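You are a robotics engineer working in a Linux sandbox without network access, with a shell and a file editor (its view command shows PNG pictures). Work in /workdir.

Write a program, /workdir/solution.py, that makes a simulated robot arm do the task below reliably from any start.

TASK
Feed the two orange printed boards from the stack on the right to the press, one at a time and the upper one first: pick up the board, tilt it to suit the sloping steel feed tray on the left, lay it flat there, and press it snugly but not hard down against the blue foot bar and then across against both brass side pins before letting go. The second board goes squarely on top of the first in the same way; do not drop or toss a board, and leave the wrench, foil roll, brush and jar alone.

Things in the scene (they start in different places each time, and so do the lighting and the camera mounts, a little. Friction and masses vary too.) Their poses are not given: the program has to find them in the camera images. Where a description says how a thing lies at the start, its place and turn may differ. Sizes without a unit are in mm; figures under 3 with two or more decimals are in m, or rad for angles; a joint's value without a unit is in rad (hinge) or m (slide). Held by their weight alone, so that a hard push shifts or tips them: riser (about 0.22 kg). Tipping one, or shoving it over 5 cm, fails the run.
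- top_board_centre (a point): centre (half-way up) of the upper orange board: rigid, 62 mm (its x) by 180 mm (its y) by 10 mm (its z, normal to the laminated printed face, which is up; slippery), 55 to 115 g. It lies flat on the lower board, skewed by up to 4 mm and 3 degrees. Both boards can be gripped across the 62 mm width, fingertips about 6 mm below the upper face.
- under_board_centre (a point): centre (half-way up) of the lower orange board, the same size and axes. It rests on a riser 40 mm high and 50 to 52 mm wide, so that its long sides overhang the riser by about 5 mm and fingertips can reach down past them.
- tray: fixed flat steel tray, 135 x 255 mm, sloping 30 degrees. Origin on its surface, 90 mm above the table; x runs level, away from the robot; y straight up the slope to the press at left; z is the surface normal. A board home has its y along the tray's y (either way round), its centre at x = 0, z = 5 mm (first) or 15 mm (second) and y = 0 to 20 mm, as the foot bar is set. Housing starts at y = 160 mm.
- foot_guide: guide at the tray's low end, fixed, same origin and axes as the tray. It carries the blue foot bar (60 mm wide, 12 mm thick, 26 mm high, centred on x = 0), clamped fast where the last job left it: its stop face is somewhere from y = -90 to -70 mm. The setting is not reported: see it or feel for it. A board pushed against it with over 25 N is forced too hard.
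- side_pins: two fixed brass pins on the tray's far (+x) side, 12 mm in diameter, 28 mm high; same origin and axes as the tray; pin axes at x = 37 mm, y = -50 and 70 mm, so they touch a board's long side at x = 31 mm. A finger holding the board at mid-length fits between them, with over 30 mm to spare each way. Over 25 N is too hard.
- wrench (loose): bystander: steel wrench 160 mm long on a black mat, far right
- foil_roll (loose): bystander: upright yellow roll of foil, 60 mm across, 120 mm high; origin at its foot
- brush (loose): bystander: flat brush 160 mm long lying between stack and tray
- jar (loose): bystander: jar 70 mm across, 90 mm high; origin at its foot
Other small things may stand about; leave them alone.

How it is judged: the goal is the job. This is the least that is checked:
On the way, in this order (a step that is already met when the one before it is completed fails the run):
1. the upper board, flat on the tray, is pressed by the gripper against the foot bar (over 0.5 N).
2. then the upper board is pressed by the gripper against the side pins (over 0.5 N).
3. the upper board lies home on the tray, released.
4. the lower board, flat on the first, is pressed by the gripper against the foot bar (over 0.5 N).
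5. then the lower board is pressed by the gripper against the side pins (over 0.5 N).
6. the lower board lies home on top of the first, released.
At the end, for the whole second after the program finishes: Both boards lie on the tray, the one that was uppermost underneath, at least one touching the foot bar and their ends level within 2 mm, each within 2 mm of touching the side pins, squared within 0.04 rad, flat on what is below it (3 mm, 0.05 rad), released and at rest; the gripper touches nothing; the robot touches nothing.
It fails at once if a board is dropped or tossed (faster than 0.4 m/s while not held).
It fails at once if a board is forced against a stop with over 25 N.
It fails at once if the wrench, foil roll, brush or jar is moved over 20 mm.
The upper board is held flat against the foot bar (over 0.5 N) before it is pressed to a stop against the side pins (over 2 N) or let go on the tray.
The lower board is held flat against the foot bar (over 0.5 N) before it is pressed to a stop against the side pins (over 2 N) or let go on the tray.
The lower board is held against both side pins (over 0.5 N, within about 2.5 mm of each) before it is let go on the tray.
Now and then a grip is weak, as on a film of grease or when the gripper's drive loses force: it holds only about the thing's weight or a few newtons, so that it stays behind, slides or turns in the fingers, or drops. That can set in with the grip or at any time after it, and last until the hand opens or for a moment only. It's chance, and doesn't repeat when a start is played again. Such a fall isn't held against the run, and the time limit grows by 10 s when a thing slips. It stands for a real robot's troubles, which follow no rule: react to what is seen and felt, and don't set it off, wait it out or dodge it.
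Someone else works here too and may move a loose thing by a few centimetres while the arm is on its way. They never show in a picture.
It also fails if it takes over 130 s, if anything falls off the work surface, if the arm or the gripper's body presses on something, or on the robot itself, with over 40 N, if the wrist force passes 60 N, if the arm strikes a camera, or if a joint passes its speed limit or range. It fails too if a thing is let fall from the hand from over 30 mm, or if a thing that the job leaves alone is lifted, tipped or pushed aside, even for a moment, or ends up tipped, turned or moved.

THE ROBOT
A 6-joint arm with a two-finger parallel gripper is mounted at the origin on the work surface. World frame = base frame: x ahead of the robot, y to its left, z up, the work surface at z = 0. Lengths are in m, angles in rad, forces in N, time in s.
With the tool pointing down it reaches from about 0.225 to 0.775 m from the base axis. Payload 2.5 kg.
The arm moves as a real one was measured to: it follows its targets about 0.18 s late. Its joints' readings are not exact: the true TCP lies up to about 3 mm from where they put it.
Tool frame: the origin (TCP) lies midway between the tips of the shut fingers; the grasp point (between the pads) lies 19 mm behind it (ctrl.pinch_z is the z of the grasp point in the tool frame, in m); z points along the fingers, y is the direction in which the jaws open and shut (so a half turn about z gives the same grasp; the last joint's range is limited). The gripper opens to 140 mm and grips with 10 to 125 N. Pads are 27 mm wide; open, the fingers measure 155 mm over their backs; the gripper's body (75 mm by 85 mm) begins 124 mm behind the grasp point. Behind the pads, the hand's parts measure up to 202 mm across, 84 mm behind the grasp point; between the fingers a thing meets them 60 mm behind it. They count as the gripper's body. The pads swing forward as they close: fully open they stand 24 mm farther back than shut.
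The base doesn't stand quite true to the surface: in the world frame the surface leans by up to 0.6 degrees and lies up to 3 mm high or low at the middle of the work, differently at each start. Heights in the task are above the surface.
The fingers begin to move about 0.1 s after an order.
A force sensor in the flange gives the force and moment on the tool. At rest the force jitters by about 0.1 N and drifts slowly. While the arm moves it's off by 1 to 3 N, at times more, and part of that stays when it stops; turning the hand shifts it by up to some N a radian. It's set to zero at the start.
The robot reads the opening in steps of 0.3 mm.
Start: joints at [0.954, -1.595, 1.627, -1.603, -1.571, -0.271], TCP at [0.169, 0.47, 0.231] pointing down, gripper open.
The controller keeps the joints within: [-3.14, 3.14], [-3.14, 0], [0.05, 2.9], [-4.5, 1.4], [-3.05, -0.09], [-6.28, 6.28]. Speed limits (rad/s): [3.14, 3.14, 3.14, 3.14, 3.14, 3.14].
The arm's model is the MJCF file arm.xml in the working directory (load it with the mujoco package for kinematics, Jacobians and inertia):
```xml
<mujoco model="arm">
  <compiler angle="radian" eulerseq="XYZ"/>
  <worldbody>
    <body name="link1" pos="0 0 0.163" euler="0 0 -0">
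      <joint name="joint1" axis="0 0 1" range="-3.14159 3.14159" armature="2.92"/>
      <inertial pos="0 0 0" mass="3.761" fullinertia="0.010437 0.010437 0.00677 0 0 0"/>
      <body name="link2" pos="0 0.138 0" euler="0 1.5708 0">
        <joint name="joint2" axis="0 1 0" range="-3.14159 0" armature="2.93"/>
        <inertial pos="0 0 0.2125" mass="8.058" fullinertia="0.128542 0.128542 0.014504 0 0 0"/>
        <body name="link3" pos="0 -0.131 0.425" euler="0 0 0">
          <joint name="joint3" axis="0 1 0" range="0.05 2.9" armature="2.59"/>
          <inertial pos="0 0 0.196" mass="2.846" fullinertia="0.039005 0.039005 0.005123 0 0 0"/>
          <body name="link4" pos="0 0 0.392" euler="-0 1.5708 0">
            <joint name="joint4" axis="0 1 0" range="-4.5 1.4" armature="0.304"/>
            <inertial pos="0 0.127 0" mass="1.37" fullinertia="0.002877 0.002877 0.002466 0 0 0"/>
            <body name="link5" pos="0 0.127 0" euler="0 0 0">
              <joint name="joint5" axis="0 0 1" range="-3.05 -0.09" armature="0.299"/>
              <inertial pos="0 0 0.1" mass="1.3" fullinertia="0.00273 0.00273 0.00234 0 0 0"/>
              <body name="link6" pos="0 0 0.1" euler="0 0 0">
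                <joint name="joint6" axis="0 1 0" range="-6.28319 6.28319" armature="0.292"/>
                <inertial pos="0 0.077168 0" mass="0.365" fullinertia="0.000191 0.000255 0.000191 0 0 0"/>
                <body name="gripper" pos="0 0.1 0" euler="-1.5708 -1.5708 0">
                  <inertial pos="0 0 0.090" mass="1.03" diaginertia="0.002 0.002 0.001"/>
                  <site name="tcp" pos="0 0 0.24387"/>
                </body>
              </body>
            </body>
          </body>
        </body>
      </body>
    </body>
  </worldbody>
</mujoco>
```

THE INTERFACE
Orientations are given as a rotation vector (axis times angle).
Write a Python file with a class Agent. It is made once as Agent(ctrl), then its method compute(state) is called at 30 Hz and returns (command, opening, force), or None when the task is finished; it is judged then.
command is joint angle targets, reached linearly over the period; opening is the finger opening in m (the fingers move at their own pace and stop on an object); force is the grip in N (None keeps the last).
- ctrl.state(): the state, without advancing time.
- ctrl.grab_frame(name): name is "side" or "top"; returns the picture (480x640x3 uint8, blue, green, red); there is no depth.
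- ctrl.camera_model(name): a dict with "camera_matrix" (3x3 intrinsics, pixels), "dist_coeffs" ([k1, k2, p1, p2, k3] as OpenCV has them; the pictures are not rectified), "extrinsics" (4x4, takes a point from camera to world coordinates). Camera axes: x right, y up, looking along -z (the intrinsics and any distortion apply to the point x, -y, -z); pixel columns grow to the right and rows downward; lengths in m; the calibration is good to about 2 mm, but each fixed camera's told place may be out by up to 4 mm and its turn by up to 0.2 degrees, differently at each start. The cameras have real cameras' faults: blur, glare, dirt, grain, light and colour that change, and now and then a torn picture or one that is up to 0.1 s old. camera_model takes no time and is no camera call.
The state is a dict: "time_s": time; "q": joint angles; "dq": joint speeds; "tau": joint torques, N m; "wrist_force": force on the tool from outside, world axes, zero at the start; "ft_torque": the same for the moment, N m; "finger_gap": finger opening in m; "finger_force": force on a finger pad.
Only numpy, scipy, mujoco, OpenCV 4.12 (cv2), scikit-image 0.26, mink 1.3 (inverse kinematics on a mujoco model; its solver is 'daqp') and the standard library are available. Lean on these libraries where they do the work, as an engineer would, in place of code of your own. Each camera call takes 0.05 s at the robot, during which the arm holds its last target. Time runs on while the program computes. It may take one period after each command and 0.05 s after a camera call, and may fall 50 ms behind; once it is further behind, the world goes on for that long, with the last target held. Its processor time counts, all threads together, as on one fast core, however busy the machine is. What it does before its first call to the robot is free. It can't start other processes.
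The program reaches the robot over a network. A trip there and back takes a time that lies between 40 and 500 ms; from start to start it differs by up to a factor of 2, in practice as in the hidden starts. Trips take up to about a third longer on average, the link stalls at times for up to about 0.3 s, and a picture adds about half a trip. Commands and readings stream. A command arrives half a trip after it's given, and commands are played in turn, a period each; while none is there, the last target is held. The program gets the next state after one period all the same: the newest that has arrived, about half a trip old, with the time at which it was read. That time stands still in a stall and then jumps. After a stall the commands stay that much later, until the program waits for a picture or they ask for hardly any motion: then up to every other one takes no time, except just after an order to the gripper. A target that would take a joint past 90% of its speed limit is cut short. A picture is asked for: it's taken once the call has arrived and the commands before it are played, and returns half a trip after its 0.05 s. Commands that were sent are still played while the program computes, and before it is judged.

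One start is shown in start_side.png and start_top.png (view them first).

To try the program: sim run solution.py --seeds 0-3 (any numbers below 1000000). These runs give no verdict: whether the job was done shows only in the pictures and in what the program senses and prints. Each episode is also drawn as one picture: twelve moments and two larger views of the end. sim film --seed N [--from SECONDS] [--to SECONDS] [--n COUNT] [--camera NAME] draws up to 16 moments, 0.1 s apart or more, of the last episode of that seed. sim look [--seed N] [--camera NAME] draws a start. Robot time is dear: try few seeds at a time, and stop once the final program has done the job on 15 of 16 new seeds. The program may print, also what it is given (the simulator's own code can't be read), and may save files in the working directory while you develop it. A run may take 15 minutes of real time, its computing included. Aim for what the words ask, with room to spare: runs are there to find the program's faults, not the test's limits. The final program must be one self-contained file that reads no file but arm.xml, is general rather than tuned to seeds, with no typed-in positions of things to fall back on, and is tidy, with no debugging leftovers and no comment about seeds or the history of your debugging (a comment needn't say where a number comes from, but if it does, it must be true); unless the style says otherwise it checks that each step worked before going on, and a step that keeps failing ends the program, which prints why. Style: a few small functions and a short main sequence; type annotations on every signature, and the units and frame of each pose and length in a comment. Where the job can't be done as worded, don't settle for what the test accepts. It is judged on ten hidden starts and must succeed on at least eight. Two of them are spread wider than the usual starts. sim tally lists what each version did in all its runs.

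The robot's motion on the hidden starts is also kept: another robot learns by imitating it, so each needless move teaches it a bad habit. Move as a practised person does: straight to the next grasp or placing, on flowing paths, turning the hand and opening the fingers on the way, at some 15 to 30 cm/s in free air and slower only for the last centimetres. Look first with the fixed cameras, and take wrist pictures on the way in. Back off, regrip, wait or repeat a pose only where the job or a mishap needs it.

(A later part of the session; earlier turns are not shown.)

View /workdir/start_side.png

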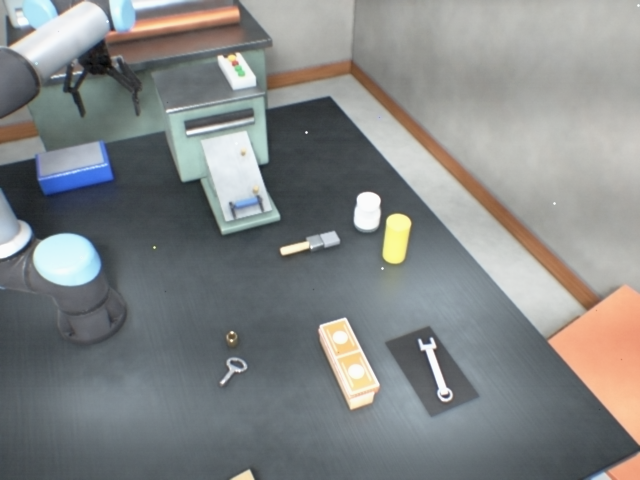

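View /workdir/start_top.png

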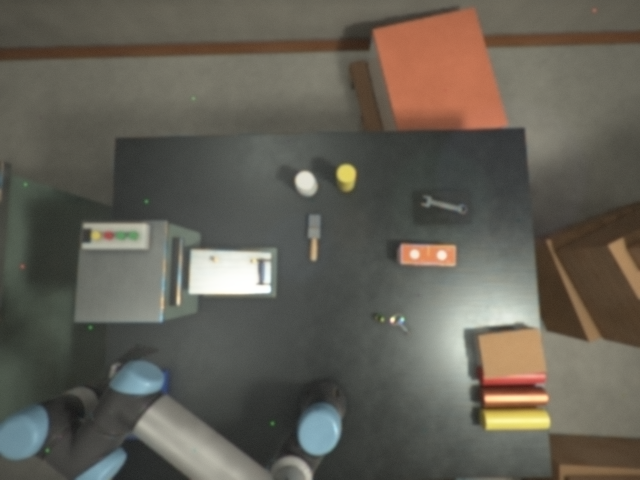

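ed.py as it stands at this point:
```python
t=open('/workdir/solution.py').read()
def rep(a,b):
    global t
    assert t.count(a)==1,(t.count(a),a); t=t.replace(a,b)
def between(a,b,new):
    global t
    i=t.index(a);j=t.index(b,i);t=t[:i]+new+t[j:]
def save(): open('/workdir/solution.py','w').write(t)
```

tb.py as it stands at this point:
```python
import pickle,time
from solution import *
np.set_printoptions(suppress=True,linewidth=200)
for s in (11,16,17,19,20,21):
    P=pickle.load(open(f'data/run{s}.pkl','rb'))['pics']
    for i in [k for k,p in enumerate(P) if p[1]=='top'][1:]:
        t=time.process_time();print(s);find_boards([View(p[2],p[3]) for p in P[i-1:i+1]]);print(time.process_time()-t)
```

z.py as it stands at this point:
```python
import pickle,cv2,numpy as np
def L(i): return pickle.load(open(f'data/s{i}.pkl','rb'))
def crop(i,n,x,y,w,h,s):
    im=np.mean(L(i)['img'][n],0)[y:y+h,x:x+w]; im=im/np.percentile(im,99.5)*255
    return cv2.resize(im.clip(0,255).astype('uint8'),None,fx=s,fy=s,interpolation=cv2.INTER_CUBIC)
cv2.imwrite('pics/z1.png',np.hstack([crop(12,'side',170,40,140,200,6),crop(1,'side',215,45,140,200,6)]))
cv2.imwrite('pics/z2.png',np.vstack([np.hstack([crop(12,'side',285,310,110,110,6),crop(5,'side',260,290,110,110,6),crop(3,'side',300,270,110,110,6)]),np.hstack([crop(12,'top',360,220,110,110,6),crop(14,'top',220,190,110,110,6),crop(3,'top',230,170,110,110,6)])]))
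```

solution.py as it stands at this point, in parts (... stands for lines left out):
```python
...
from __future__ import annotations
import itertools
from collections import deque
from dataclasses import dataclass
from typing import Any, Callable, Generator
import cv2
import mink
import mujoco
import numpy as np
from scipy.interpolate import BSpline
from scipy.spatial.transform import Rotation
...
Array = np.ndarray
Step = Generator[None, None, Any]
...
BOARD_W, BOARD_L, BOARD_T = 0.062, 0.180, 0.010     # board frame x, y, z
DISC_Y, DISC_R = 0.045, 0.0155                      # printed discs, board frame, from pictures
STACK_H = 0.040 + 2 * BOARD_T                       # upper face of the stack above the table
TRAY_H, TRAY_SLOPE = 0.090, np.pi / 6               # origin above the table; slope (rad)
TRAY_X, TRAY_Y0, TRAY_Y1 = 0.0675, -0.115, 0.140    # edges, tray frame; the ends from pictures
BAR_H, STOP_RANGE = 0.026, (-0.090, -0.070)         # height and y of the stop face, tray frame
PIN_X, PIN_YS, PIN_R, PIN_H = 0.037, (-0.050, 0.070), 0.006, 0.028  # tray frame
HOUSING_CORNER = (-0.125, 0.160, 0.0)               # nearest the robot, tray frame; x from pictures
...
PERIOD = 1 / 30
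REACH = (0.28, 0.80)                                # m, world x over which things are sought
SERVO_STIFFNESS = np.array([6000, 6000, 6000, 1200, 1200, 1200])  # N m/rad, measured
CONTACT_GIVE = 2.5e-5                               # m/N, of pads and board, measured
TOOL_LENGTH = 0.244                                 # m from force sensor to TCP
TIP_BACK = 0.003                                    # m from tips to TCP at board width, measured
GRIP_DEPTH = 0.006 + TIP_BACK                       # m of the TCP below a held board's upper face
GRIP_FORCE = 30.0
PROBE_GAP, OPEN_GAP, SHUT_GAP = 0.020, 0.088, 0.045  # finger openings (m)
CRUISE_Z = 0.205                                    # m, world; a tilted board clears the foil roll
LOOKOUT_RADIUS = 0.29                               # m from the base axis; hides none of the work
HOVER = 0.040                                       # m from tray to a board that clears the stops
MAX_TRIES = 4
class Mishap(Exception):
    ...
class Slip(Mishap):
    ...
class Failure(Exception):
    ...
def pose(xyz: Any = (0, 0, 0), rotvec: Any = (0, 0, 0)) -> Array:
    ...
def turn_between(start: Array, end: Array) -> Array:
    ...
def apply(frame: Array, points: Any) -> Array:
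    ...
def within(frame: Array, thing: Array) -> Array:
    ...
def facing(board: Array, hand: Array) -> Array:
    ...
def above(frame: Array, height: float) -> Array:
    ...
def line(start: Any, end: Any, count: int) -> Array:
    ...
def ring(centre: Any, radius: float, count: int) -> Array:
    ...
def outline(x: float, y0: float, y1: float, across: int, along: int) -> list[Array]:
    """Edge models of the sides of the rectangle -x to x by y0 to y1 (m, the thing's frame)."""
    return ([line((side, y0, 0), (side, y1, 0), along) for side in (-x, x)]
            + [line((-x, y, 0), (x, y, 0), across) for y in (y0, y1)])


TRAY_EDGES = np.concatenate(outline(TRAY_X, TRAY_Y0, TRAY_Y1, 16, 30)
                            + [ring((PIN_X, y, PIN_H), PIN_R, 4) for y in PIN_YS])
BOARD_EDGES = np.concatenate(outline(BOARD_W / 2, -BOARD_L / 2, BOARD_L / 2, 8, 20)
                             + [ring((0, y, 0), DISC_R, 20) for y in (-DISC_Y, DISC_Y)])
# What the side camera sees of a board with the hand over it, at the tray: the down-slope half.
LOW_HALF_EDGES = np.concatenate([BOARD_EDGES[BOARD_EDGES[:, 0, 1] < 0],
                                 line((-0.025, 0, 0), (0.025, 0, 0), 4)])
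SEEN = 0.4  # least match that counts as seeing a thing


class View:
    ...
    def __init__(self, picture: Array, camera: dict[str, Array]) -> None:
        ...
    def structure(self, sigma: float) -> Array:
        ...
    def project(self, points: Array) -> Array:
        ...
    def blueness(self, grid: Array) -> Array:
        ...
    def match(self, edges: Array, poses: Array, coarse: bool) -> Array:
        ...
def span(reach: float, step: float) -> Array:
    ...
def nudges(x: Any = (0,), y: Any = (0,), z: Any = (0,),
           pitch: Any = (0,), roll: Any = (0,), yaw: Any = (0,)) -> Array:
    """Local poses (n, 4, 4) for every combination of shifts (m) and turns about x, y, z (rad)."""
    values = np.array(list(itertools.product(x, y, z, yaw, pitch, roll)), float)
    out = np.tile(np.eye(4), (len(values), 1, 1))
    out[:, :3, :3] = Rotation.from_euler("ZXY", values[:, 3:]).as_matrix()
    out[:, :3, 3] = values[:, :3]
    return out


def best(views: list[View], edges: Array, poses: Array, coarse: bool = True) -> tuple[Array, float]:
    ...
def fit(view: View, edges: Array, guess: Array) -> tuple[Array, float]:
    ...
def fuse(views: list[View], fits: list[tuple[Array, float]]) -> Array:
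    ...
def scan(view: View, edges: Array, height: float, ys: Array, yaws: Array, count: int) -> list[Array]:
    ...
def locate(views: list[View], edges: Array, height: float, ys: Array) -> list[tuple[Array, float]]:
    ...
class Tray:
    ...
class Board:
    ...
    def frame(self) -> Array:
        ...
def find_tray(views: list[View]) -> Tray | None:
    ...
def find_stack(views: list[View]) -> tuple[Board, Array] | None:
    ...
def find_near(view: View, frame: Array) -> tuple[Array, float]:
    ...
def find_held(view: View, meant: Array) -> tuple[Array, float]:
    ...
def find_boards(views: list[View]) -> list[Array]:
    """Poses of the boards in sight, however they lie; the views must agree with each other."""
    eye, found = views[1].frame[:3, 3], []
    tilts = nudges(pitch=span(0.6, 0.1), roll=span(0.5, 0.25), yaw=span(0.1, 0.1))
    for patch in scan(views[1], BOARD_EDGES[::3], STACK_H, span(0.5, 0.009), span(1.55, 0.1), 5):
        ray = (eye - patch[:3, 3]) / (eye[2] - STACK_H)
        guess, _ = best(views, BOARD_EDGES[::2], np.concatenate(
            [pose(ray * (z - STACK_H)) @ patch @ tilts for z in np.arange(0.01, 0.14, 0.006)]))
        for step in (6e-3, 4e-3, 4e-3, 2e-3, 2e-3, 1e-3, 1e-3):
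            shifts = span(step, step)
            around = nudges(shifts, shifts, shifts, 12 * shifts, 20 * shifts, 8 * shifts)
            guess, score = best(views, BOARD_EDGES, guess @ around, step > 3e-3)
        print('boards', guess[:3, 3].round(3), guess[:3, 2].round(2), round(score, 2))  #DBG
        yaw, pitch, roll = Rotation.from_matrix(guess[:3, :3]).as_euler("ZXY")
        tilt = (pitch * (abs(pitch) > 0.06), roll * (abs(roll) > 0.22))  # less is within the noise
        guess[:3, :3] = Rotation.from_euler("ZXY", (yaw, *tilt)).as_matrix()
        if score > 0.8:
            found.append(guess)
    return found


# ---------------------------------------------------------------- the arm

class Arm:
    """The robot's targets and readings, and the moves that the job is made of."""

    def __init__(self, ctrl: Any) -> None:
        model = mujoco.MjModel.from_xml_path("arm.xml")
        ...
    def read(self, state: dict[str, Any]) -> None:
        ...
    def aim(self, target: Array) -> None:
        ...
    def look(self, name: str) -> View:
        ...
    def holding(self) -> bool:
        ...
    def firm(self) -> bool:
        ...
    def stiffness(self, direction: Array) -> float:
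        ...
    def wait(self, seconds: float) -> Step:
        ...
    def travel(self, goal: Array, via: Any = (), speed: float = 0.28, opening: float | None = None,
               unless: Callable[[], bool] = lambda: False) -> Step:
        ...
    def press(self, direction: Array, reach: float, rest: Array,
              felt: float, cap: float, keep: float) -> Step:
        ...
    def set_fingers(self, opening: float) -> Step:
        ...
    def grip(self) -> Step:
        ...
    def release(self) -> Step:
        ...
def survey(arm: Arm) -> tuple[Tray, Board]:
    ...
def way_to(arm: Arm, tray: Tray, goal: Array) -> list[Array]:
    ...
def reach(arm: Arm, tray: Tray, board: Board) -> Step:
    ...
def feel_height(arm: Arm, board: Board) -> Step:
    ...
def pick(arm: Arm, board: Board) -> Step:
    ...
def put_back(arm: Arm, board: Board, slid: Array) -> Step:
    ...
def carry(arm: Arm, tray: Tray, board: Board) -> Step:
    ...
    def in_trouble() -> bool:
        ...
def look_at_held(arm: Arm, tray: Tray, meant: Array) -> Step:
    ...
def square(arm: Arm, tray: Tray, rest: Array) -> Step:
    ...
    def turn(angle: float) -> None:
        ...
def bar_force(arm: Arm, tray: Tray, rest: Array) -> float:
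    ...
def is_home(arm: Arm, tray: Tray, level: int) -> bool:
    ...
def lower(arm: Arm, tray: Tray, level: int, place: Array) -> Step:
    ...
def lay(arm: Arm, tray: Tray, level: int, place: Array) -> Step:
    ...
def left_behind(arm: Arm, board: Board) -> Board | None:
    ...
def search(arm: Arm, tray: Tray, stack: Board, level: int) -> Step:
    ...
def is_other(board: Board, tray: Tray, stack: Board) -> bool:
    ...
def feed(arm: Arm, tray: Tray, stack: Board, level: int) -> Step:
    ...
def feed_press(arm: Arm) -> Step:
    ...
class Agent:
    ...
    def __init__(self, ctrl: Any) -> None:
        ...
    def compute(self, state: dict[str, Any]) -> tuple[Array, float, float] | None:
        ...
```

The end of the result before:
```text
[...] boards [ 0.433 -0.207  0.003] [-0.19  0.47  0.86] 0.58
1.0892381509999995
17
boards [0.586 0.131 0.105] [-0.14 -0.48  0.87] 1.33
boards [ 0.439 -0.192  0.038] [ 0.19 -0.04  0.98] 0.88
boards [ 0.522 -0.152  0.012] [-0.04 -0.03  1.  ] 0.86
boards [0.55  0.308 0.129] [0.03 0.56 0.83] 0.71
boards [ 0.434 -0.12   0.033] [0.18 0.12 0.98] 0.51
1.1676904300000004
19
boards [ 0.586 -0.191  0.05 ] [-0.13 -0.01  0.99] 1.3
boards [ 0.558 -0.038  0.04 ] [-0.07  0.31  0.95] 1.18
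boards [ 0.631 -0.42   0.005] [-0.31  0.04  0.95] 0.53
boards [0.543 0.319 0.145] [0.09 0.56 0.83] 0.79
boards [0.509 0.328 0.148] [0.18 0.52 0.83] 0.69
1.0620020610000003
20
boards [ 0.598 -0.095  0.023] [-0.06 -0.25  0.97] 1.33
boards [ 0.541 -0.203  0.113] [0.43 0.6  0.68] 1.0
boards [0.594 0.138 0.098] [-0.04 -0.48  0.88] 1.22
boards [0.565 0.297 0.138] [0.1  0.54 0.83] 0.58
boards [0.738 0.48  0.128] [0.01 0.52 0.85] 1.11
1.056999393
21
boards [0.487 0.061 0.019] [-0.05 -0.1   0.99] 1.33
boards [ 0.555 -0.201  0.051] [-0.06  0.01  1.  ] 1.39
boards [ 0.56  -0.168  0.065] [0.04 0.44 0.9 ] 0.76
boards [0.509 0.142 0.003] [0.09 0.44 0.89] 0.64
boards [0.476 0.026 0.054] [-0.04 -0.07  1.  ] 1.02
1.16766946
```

```bash
cd /workdir; cat > e6.py <<'E'
from ed import *
between('BOARD_EDGES = np','# What the side','''DISC_EDGES = np.concatenate([ring((0, y, 0), DISC_R, 20) for y in (-DISC_Y, DISC_Y)])
BOARD_EDGES = np.concatenate([*outline(BOARD_W / 2, -BOARD_L / 2, BOARD_L / 2, 8, 20), DISC_EDGES])
''')
between("        print('boards'","        yaw, pitch, roll",'''        print('boards', guess[:3, 3].round(3), guess[:3, 2].round(2), round(score, 2), round(best(views, DISC_EDGES, guess[None], False)[1], 2))  #DBG
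        if score < 0.6 or best(views, DISC_EDGES, guess[None], False)[1] < 0.5:
            continue
''')
between("        if score > 0.8:","# ---------------------------------------------------------------- the arm",'''        found.append((guess, score))
    ranked = [frame for frame, _ in sorted(found, key=lambda pair: -pair[1])]
    return [frame for i, frame in enumerate(ranked)
            if all(np.linalg.norm(within(frame, better)) > 0.065 for better in ranked[:i])]


''')
save()
E
python e6.py; python tb.py; python - <<'E' >/dev/null
import pickle
from solution import *
R=[]
for i in (102,104,153,18,114,8,143,127,138,5):
    d=pickle.load(open(f'data/s{i}.pkl','rb'));V=[View(d['img'][n][0],d['cam'][n]) for n in('side','top')];T=find_tray(V)
    X,Y=np.meshgrid(np.arange(-.09,.09,.0005),np.arange(.16,-.14,-.0005))
    im=cv2.remap(V[0].image,V[0].project(apply(T.seen,np.stack([X,Y,0*X+.026],-1))),None,cv2.INTER_CUBIC);lo=np.percentile(im,1);im=((im-lo)/(im.max()-lo)*255).clip(0,255).astype('u1')
    y=int((.16-T.stop)*2000);cv2.line(im,(60,y),(110,y),(0,0,255));cv2.line(im,(250,y),(300,y),(0,0,255))
    for py in PIN_YS: cv2.circle(im,(int((.037+.09)*2000),int((.16-py)*2000)),12,(0,0,255))
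    R.append(im)
cv2.imwrite('pics/z1.png',np.vstack([np.hstack(R[:5]),np.hstack(R[5:])]))
E
```

View /workdir/pics/z1.png

```text
11
boards [ 0.478 -0.261  0.052] [-0.06 -0.01  1.  ] 1.03 0.88
boards [0.347 0.391 0.072] [0.03 0.58 0.81] 0.83 0.67
boards [0.506 0.381 0.053] [ 0.63 -0.26  0.73] 0.49 0.07
boards [ 0.467 -0.284  0.086] [-0.03  0.04  1.  ] 0.99 0.77
boards [0.352 0.398 0.134] [0.03 0.55 0.84] 0.93 0.9
1.209331094
16
boards [ 0.417 -0.171  0.009] [-0.13 -0.03  0.99] 1.16 1.02
boards [ 0.448 -0.358  0.027] [-0.35 -0.04  0.94] 0.78 0.01
boards [ 0.43  -0.261  0.019] [-0.25  0.08  0.96] 0.63 0.42
boards [0.616 0.507 0.012] [0.03 0.55 0.83] 0.85 0.91
boards [ 0.415 -0.139  0.01 ] [-0.13  0.33  0.94] 0.64 0.1
1.1116071619999999
16
boards [ 0.43  -0.171  0.009] [-0.12 -0.02  0.99] 1.22 1.15
boards [ 0.448 -0.359  0.028] [-0.33 -0.05  0.94] 0.78 0.01
boards [ 0.435 -0.261  0.018] [-0.19  0.14  0.97] 0.71 0.52
boards [0.618 0.506 0.012] [0.03 0.55 0.83] 0.81 0.8
boards [ 0.433 -0.207  0.003] [-0.19  0.47  0.86] 0.58 0.25
1.107003534
17
boards [0.586 0.131 0.105] [-0.14 -0.48  0.87] 1.33 1.41
boards [ 0.439 -0.192  0.038] [ 0.19 -0.04  0.98] 0.88 0.01
boards [ 0.522 -0.152  0.012] [-0.04 -0.03  1.  ] 0.86 0.02
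boards [0.55  0.308 0.129] [0.03 0.56 0.83] 0.71 0.59
boards [ 0.434 -0.12   0.033] [0.18 0.12 0.98] 0.51 0.12
1.1710084600000004
19
boards [ 0.586 -0.191  0.05 ] [-0.13 -0.01  0.99] 1.3 1.24
boards [ 0.558 -0.038  0.04 ] [-0.07  0.31  0.95] 1.18 1.24
boards [ 0.631 -0.42   0.005] [-0.31  0.04  0.95] 0.53 0.03
boards [0.543 0.319 0.145] [0.09 0.56 0.83] 0.79 0.79
boards [0.509 0.328 0.148] [0.18 0.52 0.83] 0.69 0.64
1.1217251680000002
20
boards [ 0.598 -0.095  0.023] [-0.06 -0.25  0.97] 1.33 1.37
boards [ 0.541 -0.203  0.113] [0.43 0.6  0.68] 1.0 0.58
boards [0.594 0.138 0.098] [-0.04 -0.48  0.88] 1.22 1.44
boards [0.565 0.297 0.138] [0.1  0.54 0.83] 0.58 0.62
boards [0.738 0.48  0.128] [0.01 0.52 0.85] 1.11 0.93
1.1129837920000005
21
boards [0.487 0.061 0.019] [-0.05 -0.1   0.99] 1.33 1.27
boards [ 0.555 -0.201  0.051] [-0.06  0.01  1.  ] 1.39 1.26
boards [ 0.56  -0.168  0.065] [0.04 0.44 0.9 ] 0.76 0.19
boards [0.509 0.142 0.003] [0.09 0.44 0.89] 0.64 0.39
boards [0.476 0.026 0.054] [-0.04 -0.07  1.  ] 1.02 0.7
1.139727271
```

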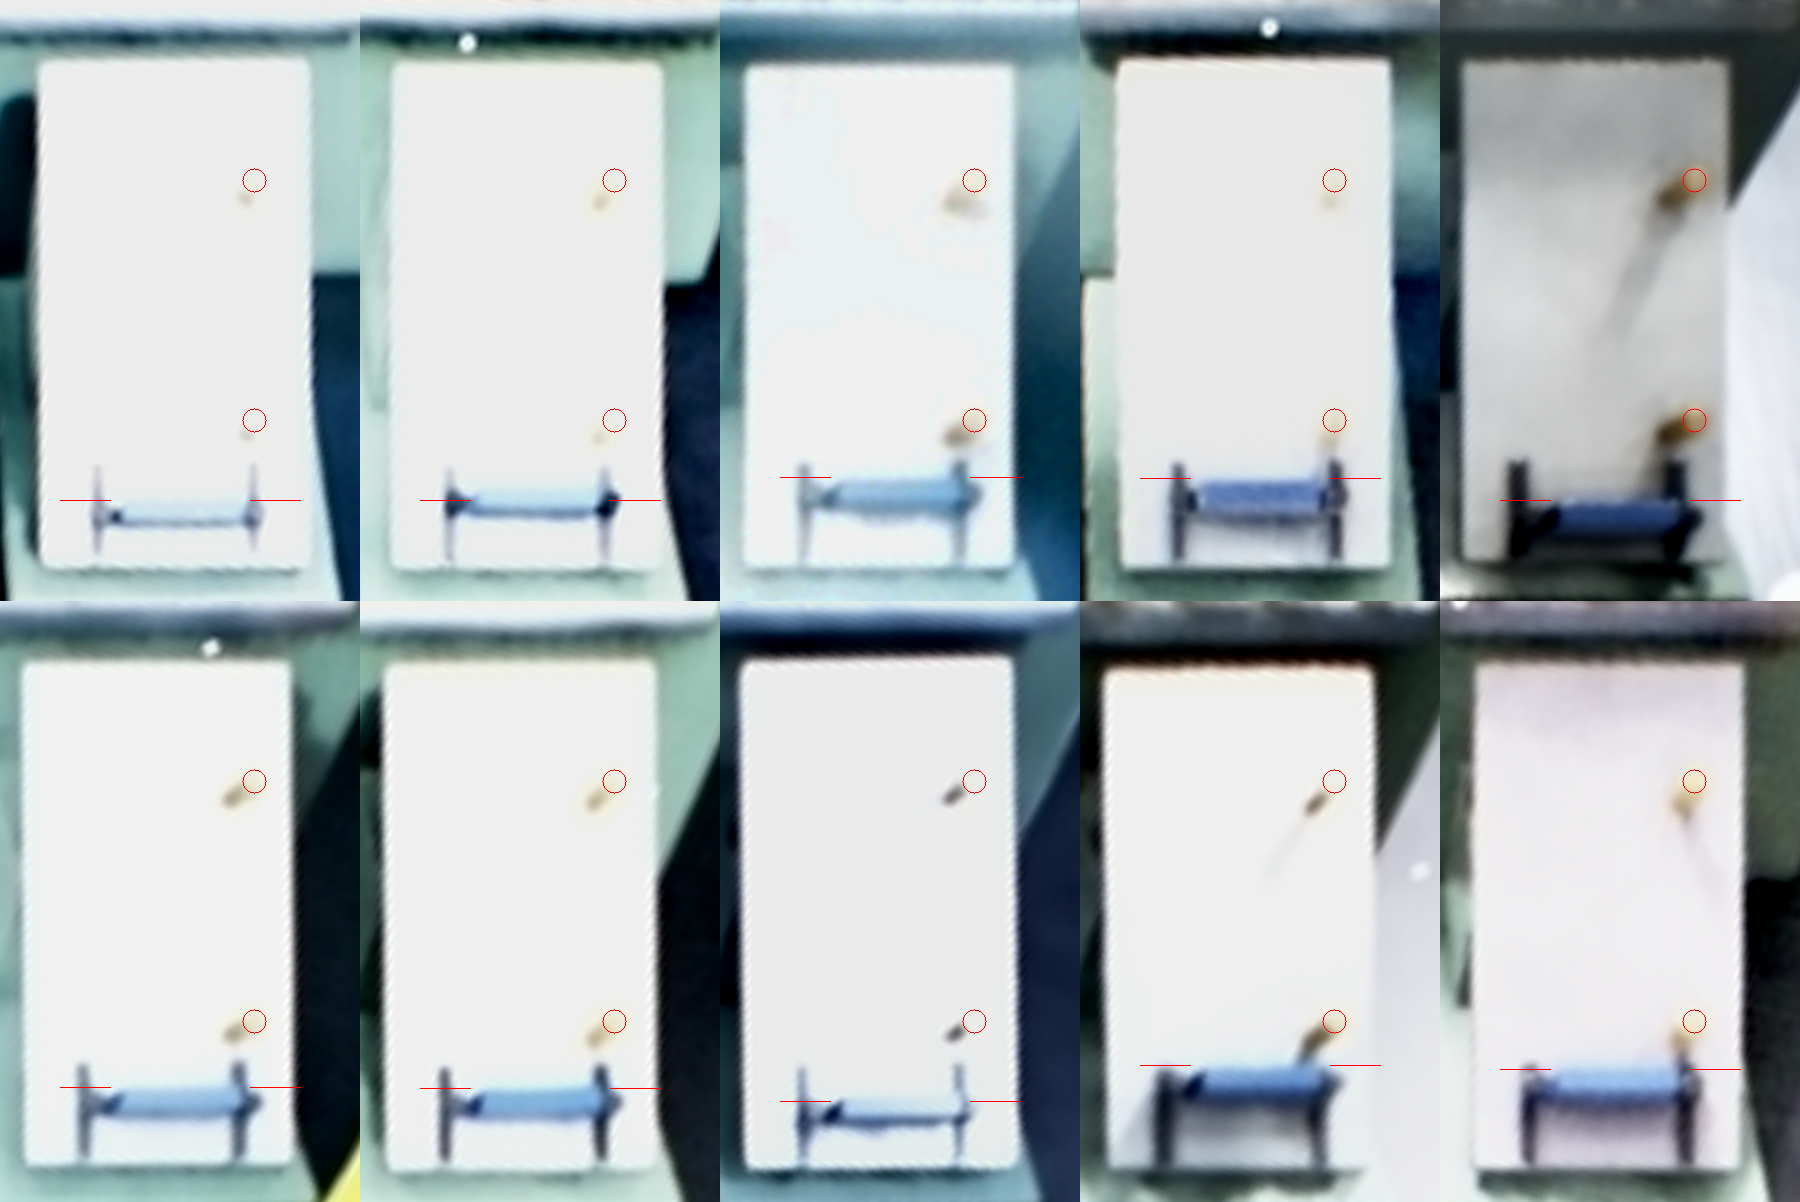

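```bash
cd /workdir; cat > st.py <<'E'
import pickle,io,contextlib
from solution import *
np.set_printoptions(suppress=True,linewidth=220,precision=0)
C=[]
for i in list(range(16))+[18]+list(range(100,160)):
    d=pickle.load(open(f'data/s{i}.pkl','rb'));V=[View(d['img'][n][0],d['cam'][n]) for n in('side','top')]
    with contextlib.redirect_stdout(io.StringIO()):T=find_tray(V)
    ys=np.arange(-.125,-.05,.0005);strip=np.stack(np.meshgrid(span(0.02, 0.002), ys, BAR_H), -1)[:, :, 0]
    b=V[0].blueness(apply(T.seen,strip)).mean(1);C.append((i,T.stop,b,T.seen,V[0].frame))
    if i in(102,104,153,127,147,3,114,8): print(i,round(T.stop,4),b[::4])
pickle.dump(C,open('data/prof.pkl','wb'))
for i,s,b,_,_ in C:
    r=[]
    for fr in (.5,.3,.2):
        base=np.median(b[ys>-.064]);n=(b-base)/(b.max()-base);k=b.argmax();j=k+np.argmax(n[k:]<fr);r.append(round((ys[j]-s)*1000,1))
    print(i,*r,end=' | ')
E
python st.py
```

```text
3 -0.073 [-4. -4. -4. -4. -5. -5. -5. -4. -4. -4. -4. -4. -3. -2. -1.  1.  3.  6.  9. 13. 16. 18. 18. 16. 13.  9.  5.  1. -2. -4. -6. -7. -7. -7. -7. -8. -8. -8.]
8 -0.083 [10.  9.  8.  6.  4.  3.  3.  3.  3.  4.  7. 11. 15. 20. 24. 28. 30. 30. 29. 25. 21. 15.  7.  4.  3.  2.  1.  0.  0.  0. -0. -0. -0. -1. -1. -1. -0. -0.]
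102 -0.09 [ 5.  4.  2.  1.  1.  0.  0.  0.  1.  2.  5.  9. 10. 10.  8.  6.  6.  4.  2.  1.  0.  0.  0.  0.  0.  0.  0.  0.  0.  0.  0.  0.  0.  0.  0.  0.  0.  0.]
104 -0.09 [ 4.  3.  2.  1.  1.  0.  0.  0.  0.  1.  1.  3.  7. 13. 16. 17. 17. 14. 11.  9.  6.  4.  2.  1.  1.  0.  0.  0.  0. -0. -0. -0. -0. -0. -0. -0. -0. -0.]
114 -0.09 [ 1.  1.  2.  2.  2.  3.  5.  7. 10. 15. 21. 27. 34. 39. 41. 39. 35. 28. 20. 13.  7.  4.  1. -0. -1. -1. -1. -2. -2. -2. -2. -3. -3. -3. -3. -2. -2. -2.]
127 -0.09 [24. 19. 10.  4.  3.  3.  2.  4.  7. 14. 23. 32. 37. 39. 37. 30. 22. 18. 13.  7.  3.  2.  1.  1.  0.  0.  0.  0.  0.  0.  0.  0.  0.  0.  0.  0.  0.  0.]
147 -0.0735 [ 5.  5.  5.  6.  6.  5.  5.  5.  5.  5.  4.  4.  5.  5.  5.  6.  8.  9. 11. 13. 15. 16. 16. 15. 14. 12. 10.  8.  7.  5.  4.  4.  4.  4.  4.  4.  4.  4.]
153 -0.0785 [ 4.  4.  2.  1.  1.  0.  0.  0.  0.  1.  1.  3.  4.  5.  6.  8.  9. 10. 10. 10.  9.  8.  7.  5.  3.  2.  1.  1.  0.  0.  0.  0.  0. -0. -0.  0.  0.  0.]
0 1.5 4.0 6.0 | 1 1.5 4.0 5.5 | 2 1.0 4.0 5.5 | 3 0.5 3.0 4.5 | 4 1.0 3.5 5.5 | 5 1.0 4.0 5.5 | 6 0.5 2.0 3.5 | 7 1.0 4.0 6.0 | 8 0.0 2.0 3.0 | 9 1.5 4.5 6.0 | 10 1.0 3.5 4.5 | 11 1.0 4.0 5.5 | 12 1.5 4.0 6.0 | 13 1.5 4.0 5.5 | 14 -1.0 1.0 2.0 | 15 0.0 1.0 2.0 | 18 0.0 1.5 3.0 | 100 1.5 4.0 6.0 | 101 1.0 3.0 4.5 | 102 -1.5 0.5 1.5 | 103 1.5 4.0 6.0 | 104 3.5 6.0 7.5 | 105 1.0 2.5 4.5 | 106 1.0 4.0 5.5 | 107 1.0 3.5 5.0 | 108 2.0 4.5 6.0 | 109 0.0 1.5 2.0 | 110 0.5 2.0 3.5 | 111 0.0 2.5 4.0 | 112 1.0 3.5 5.5 | 113 0.5 3.0 4.5 | 114 1.5 4.0 6.0 | 115 0.0 1.5 2.5 | 116 1.0 3.0 5.0 | 117 0.5 2.5 4.0 | 118 1.5 4.5 6.0 | 119 0.0 1.5 2.5 | 120 0.0 1.5 2.5 | 121 1.5 4.5 6.0 | 122 1.5 4.0 6.0 | 123 1.5 4.5 6.0 | 124 -0.5 1.0 2.0 | 125 1.0 4.0 6.0 | 126 0.5 2.0 3.5 | 127 -2.0 1.5 3.0 | 128 0.5 2.5 4.0 | 129 0.5 3.0 4.5 | 130 1.0 3.5 5.5 | 131 2.0 5.0 6.5 | 132 1.0 3.5 5.5 | 133 1.5 4.5 6.0 | 134 1.5 4.5 6.0 | 135 1.0 3.5 5.5 | 136 0.0 1.5 3.0 | 137 -1.5 0.0 1.0 | 138 0.5 2.5 4.0 | 139 1.5 4.0 6.0 | 140 1.5 4.5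 6.5 | 141 1.0 4.0 5.5 | 142 1.0 3.5 5.0 | 143 0.5 2.0 3.0 | 144 1.0 3.5 5.0 | 145 1.5 4.0 5.5 | 146 1.5 4.0 6.0 | 147 1.0 3.5 5.0 | 148 0.5 3.0 5.0 | 149 1.0 3.5 5.5 | 150 1.5 4.5 6.5 | 151 2.0 5.0 7.5 | 152 -2.0 -0.5 0.5 | 153 0.0 1.5 3.0 | 154 1.5 4.0 6.0 | 155 0.0 1.5 2.0 | 156 0.0 1.5 2.5 | 157 1.0 3.5 5.0 | 158 1.5 4.0 5.5 | 159 1.0 4.0 5.5 |
```

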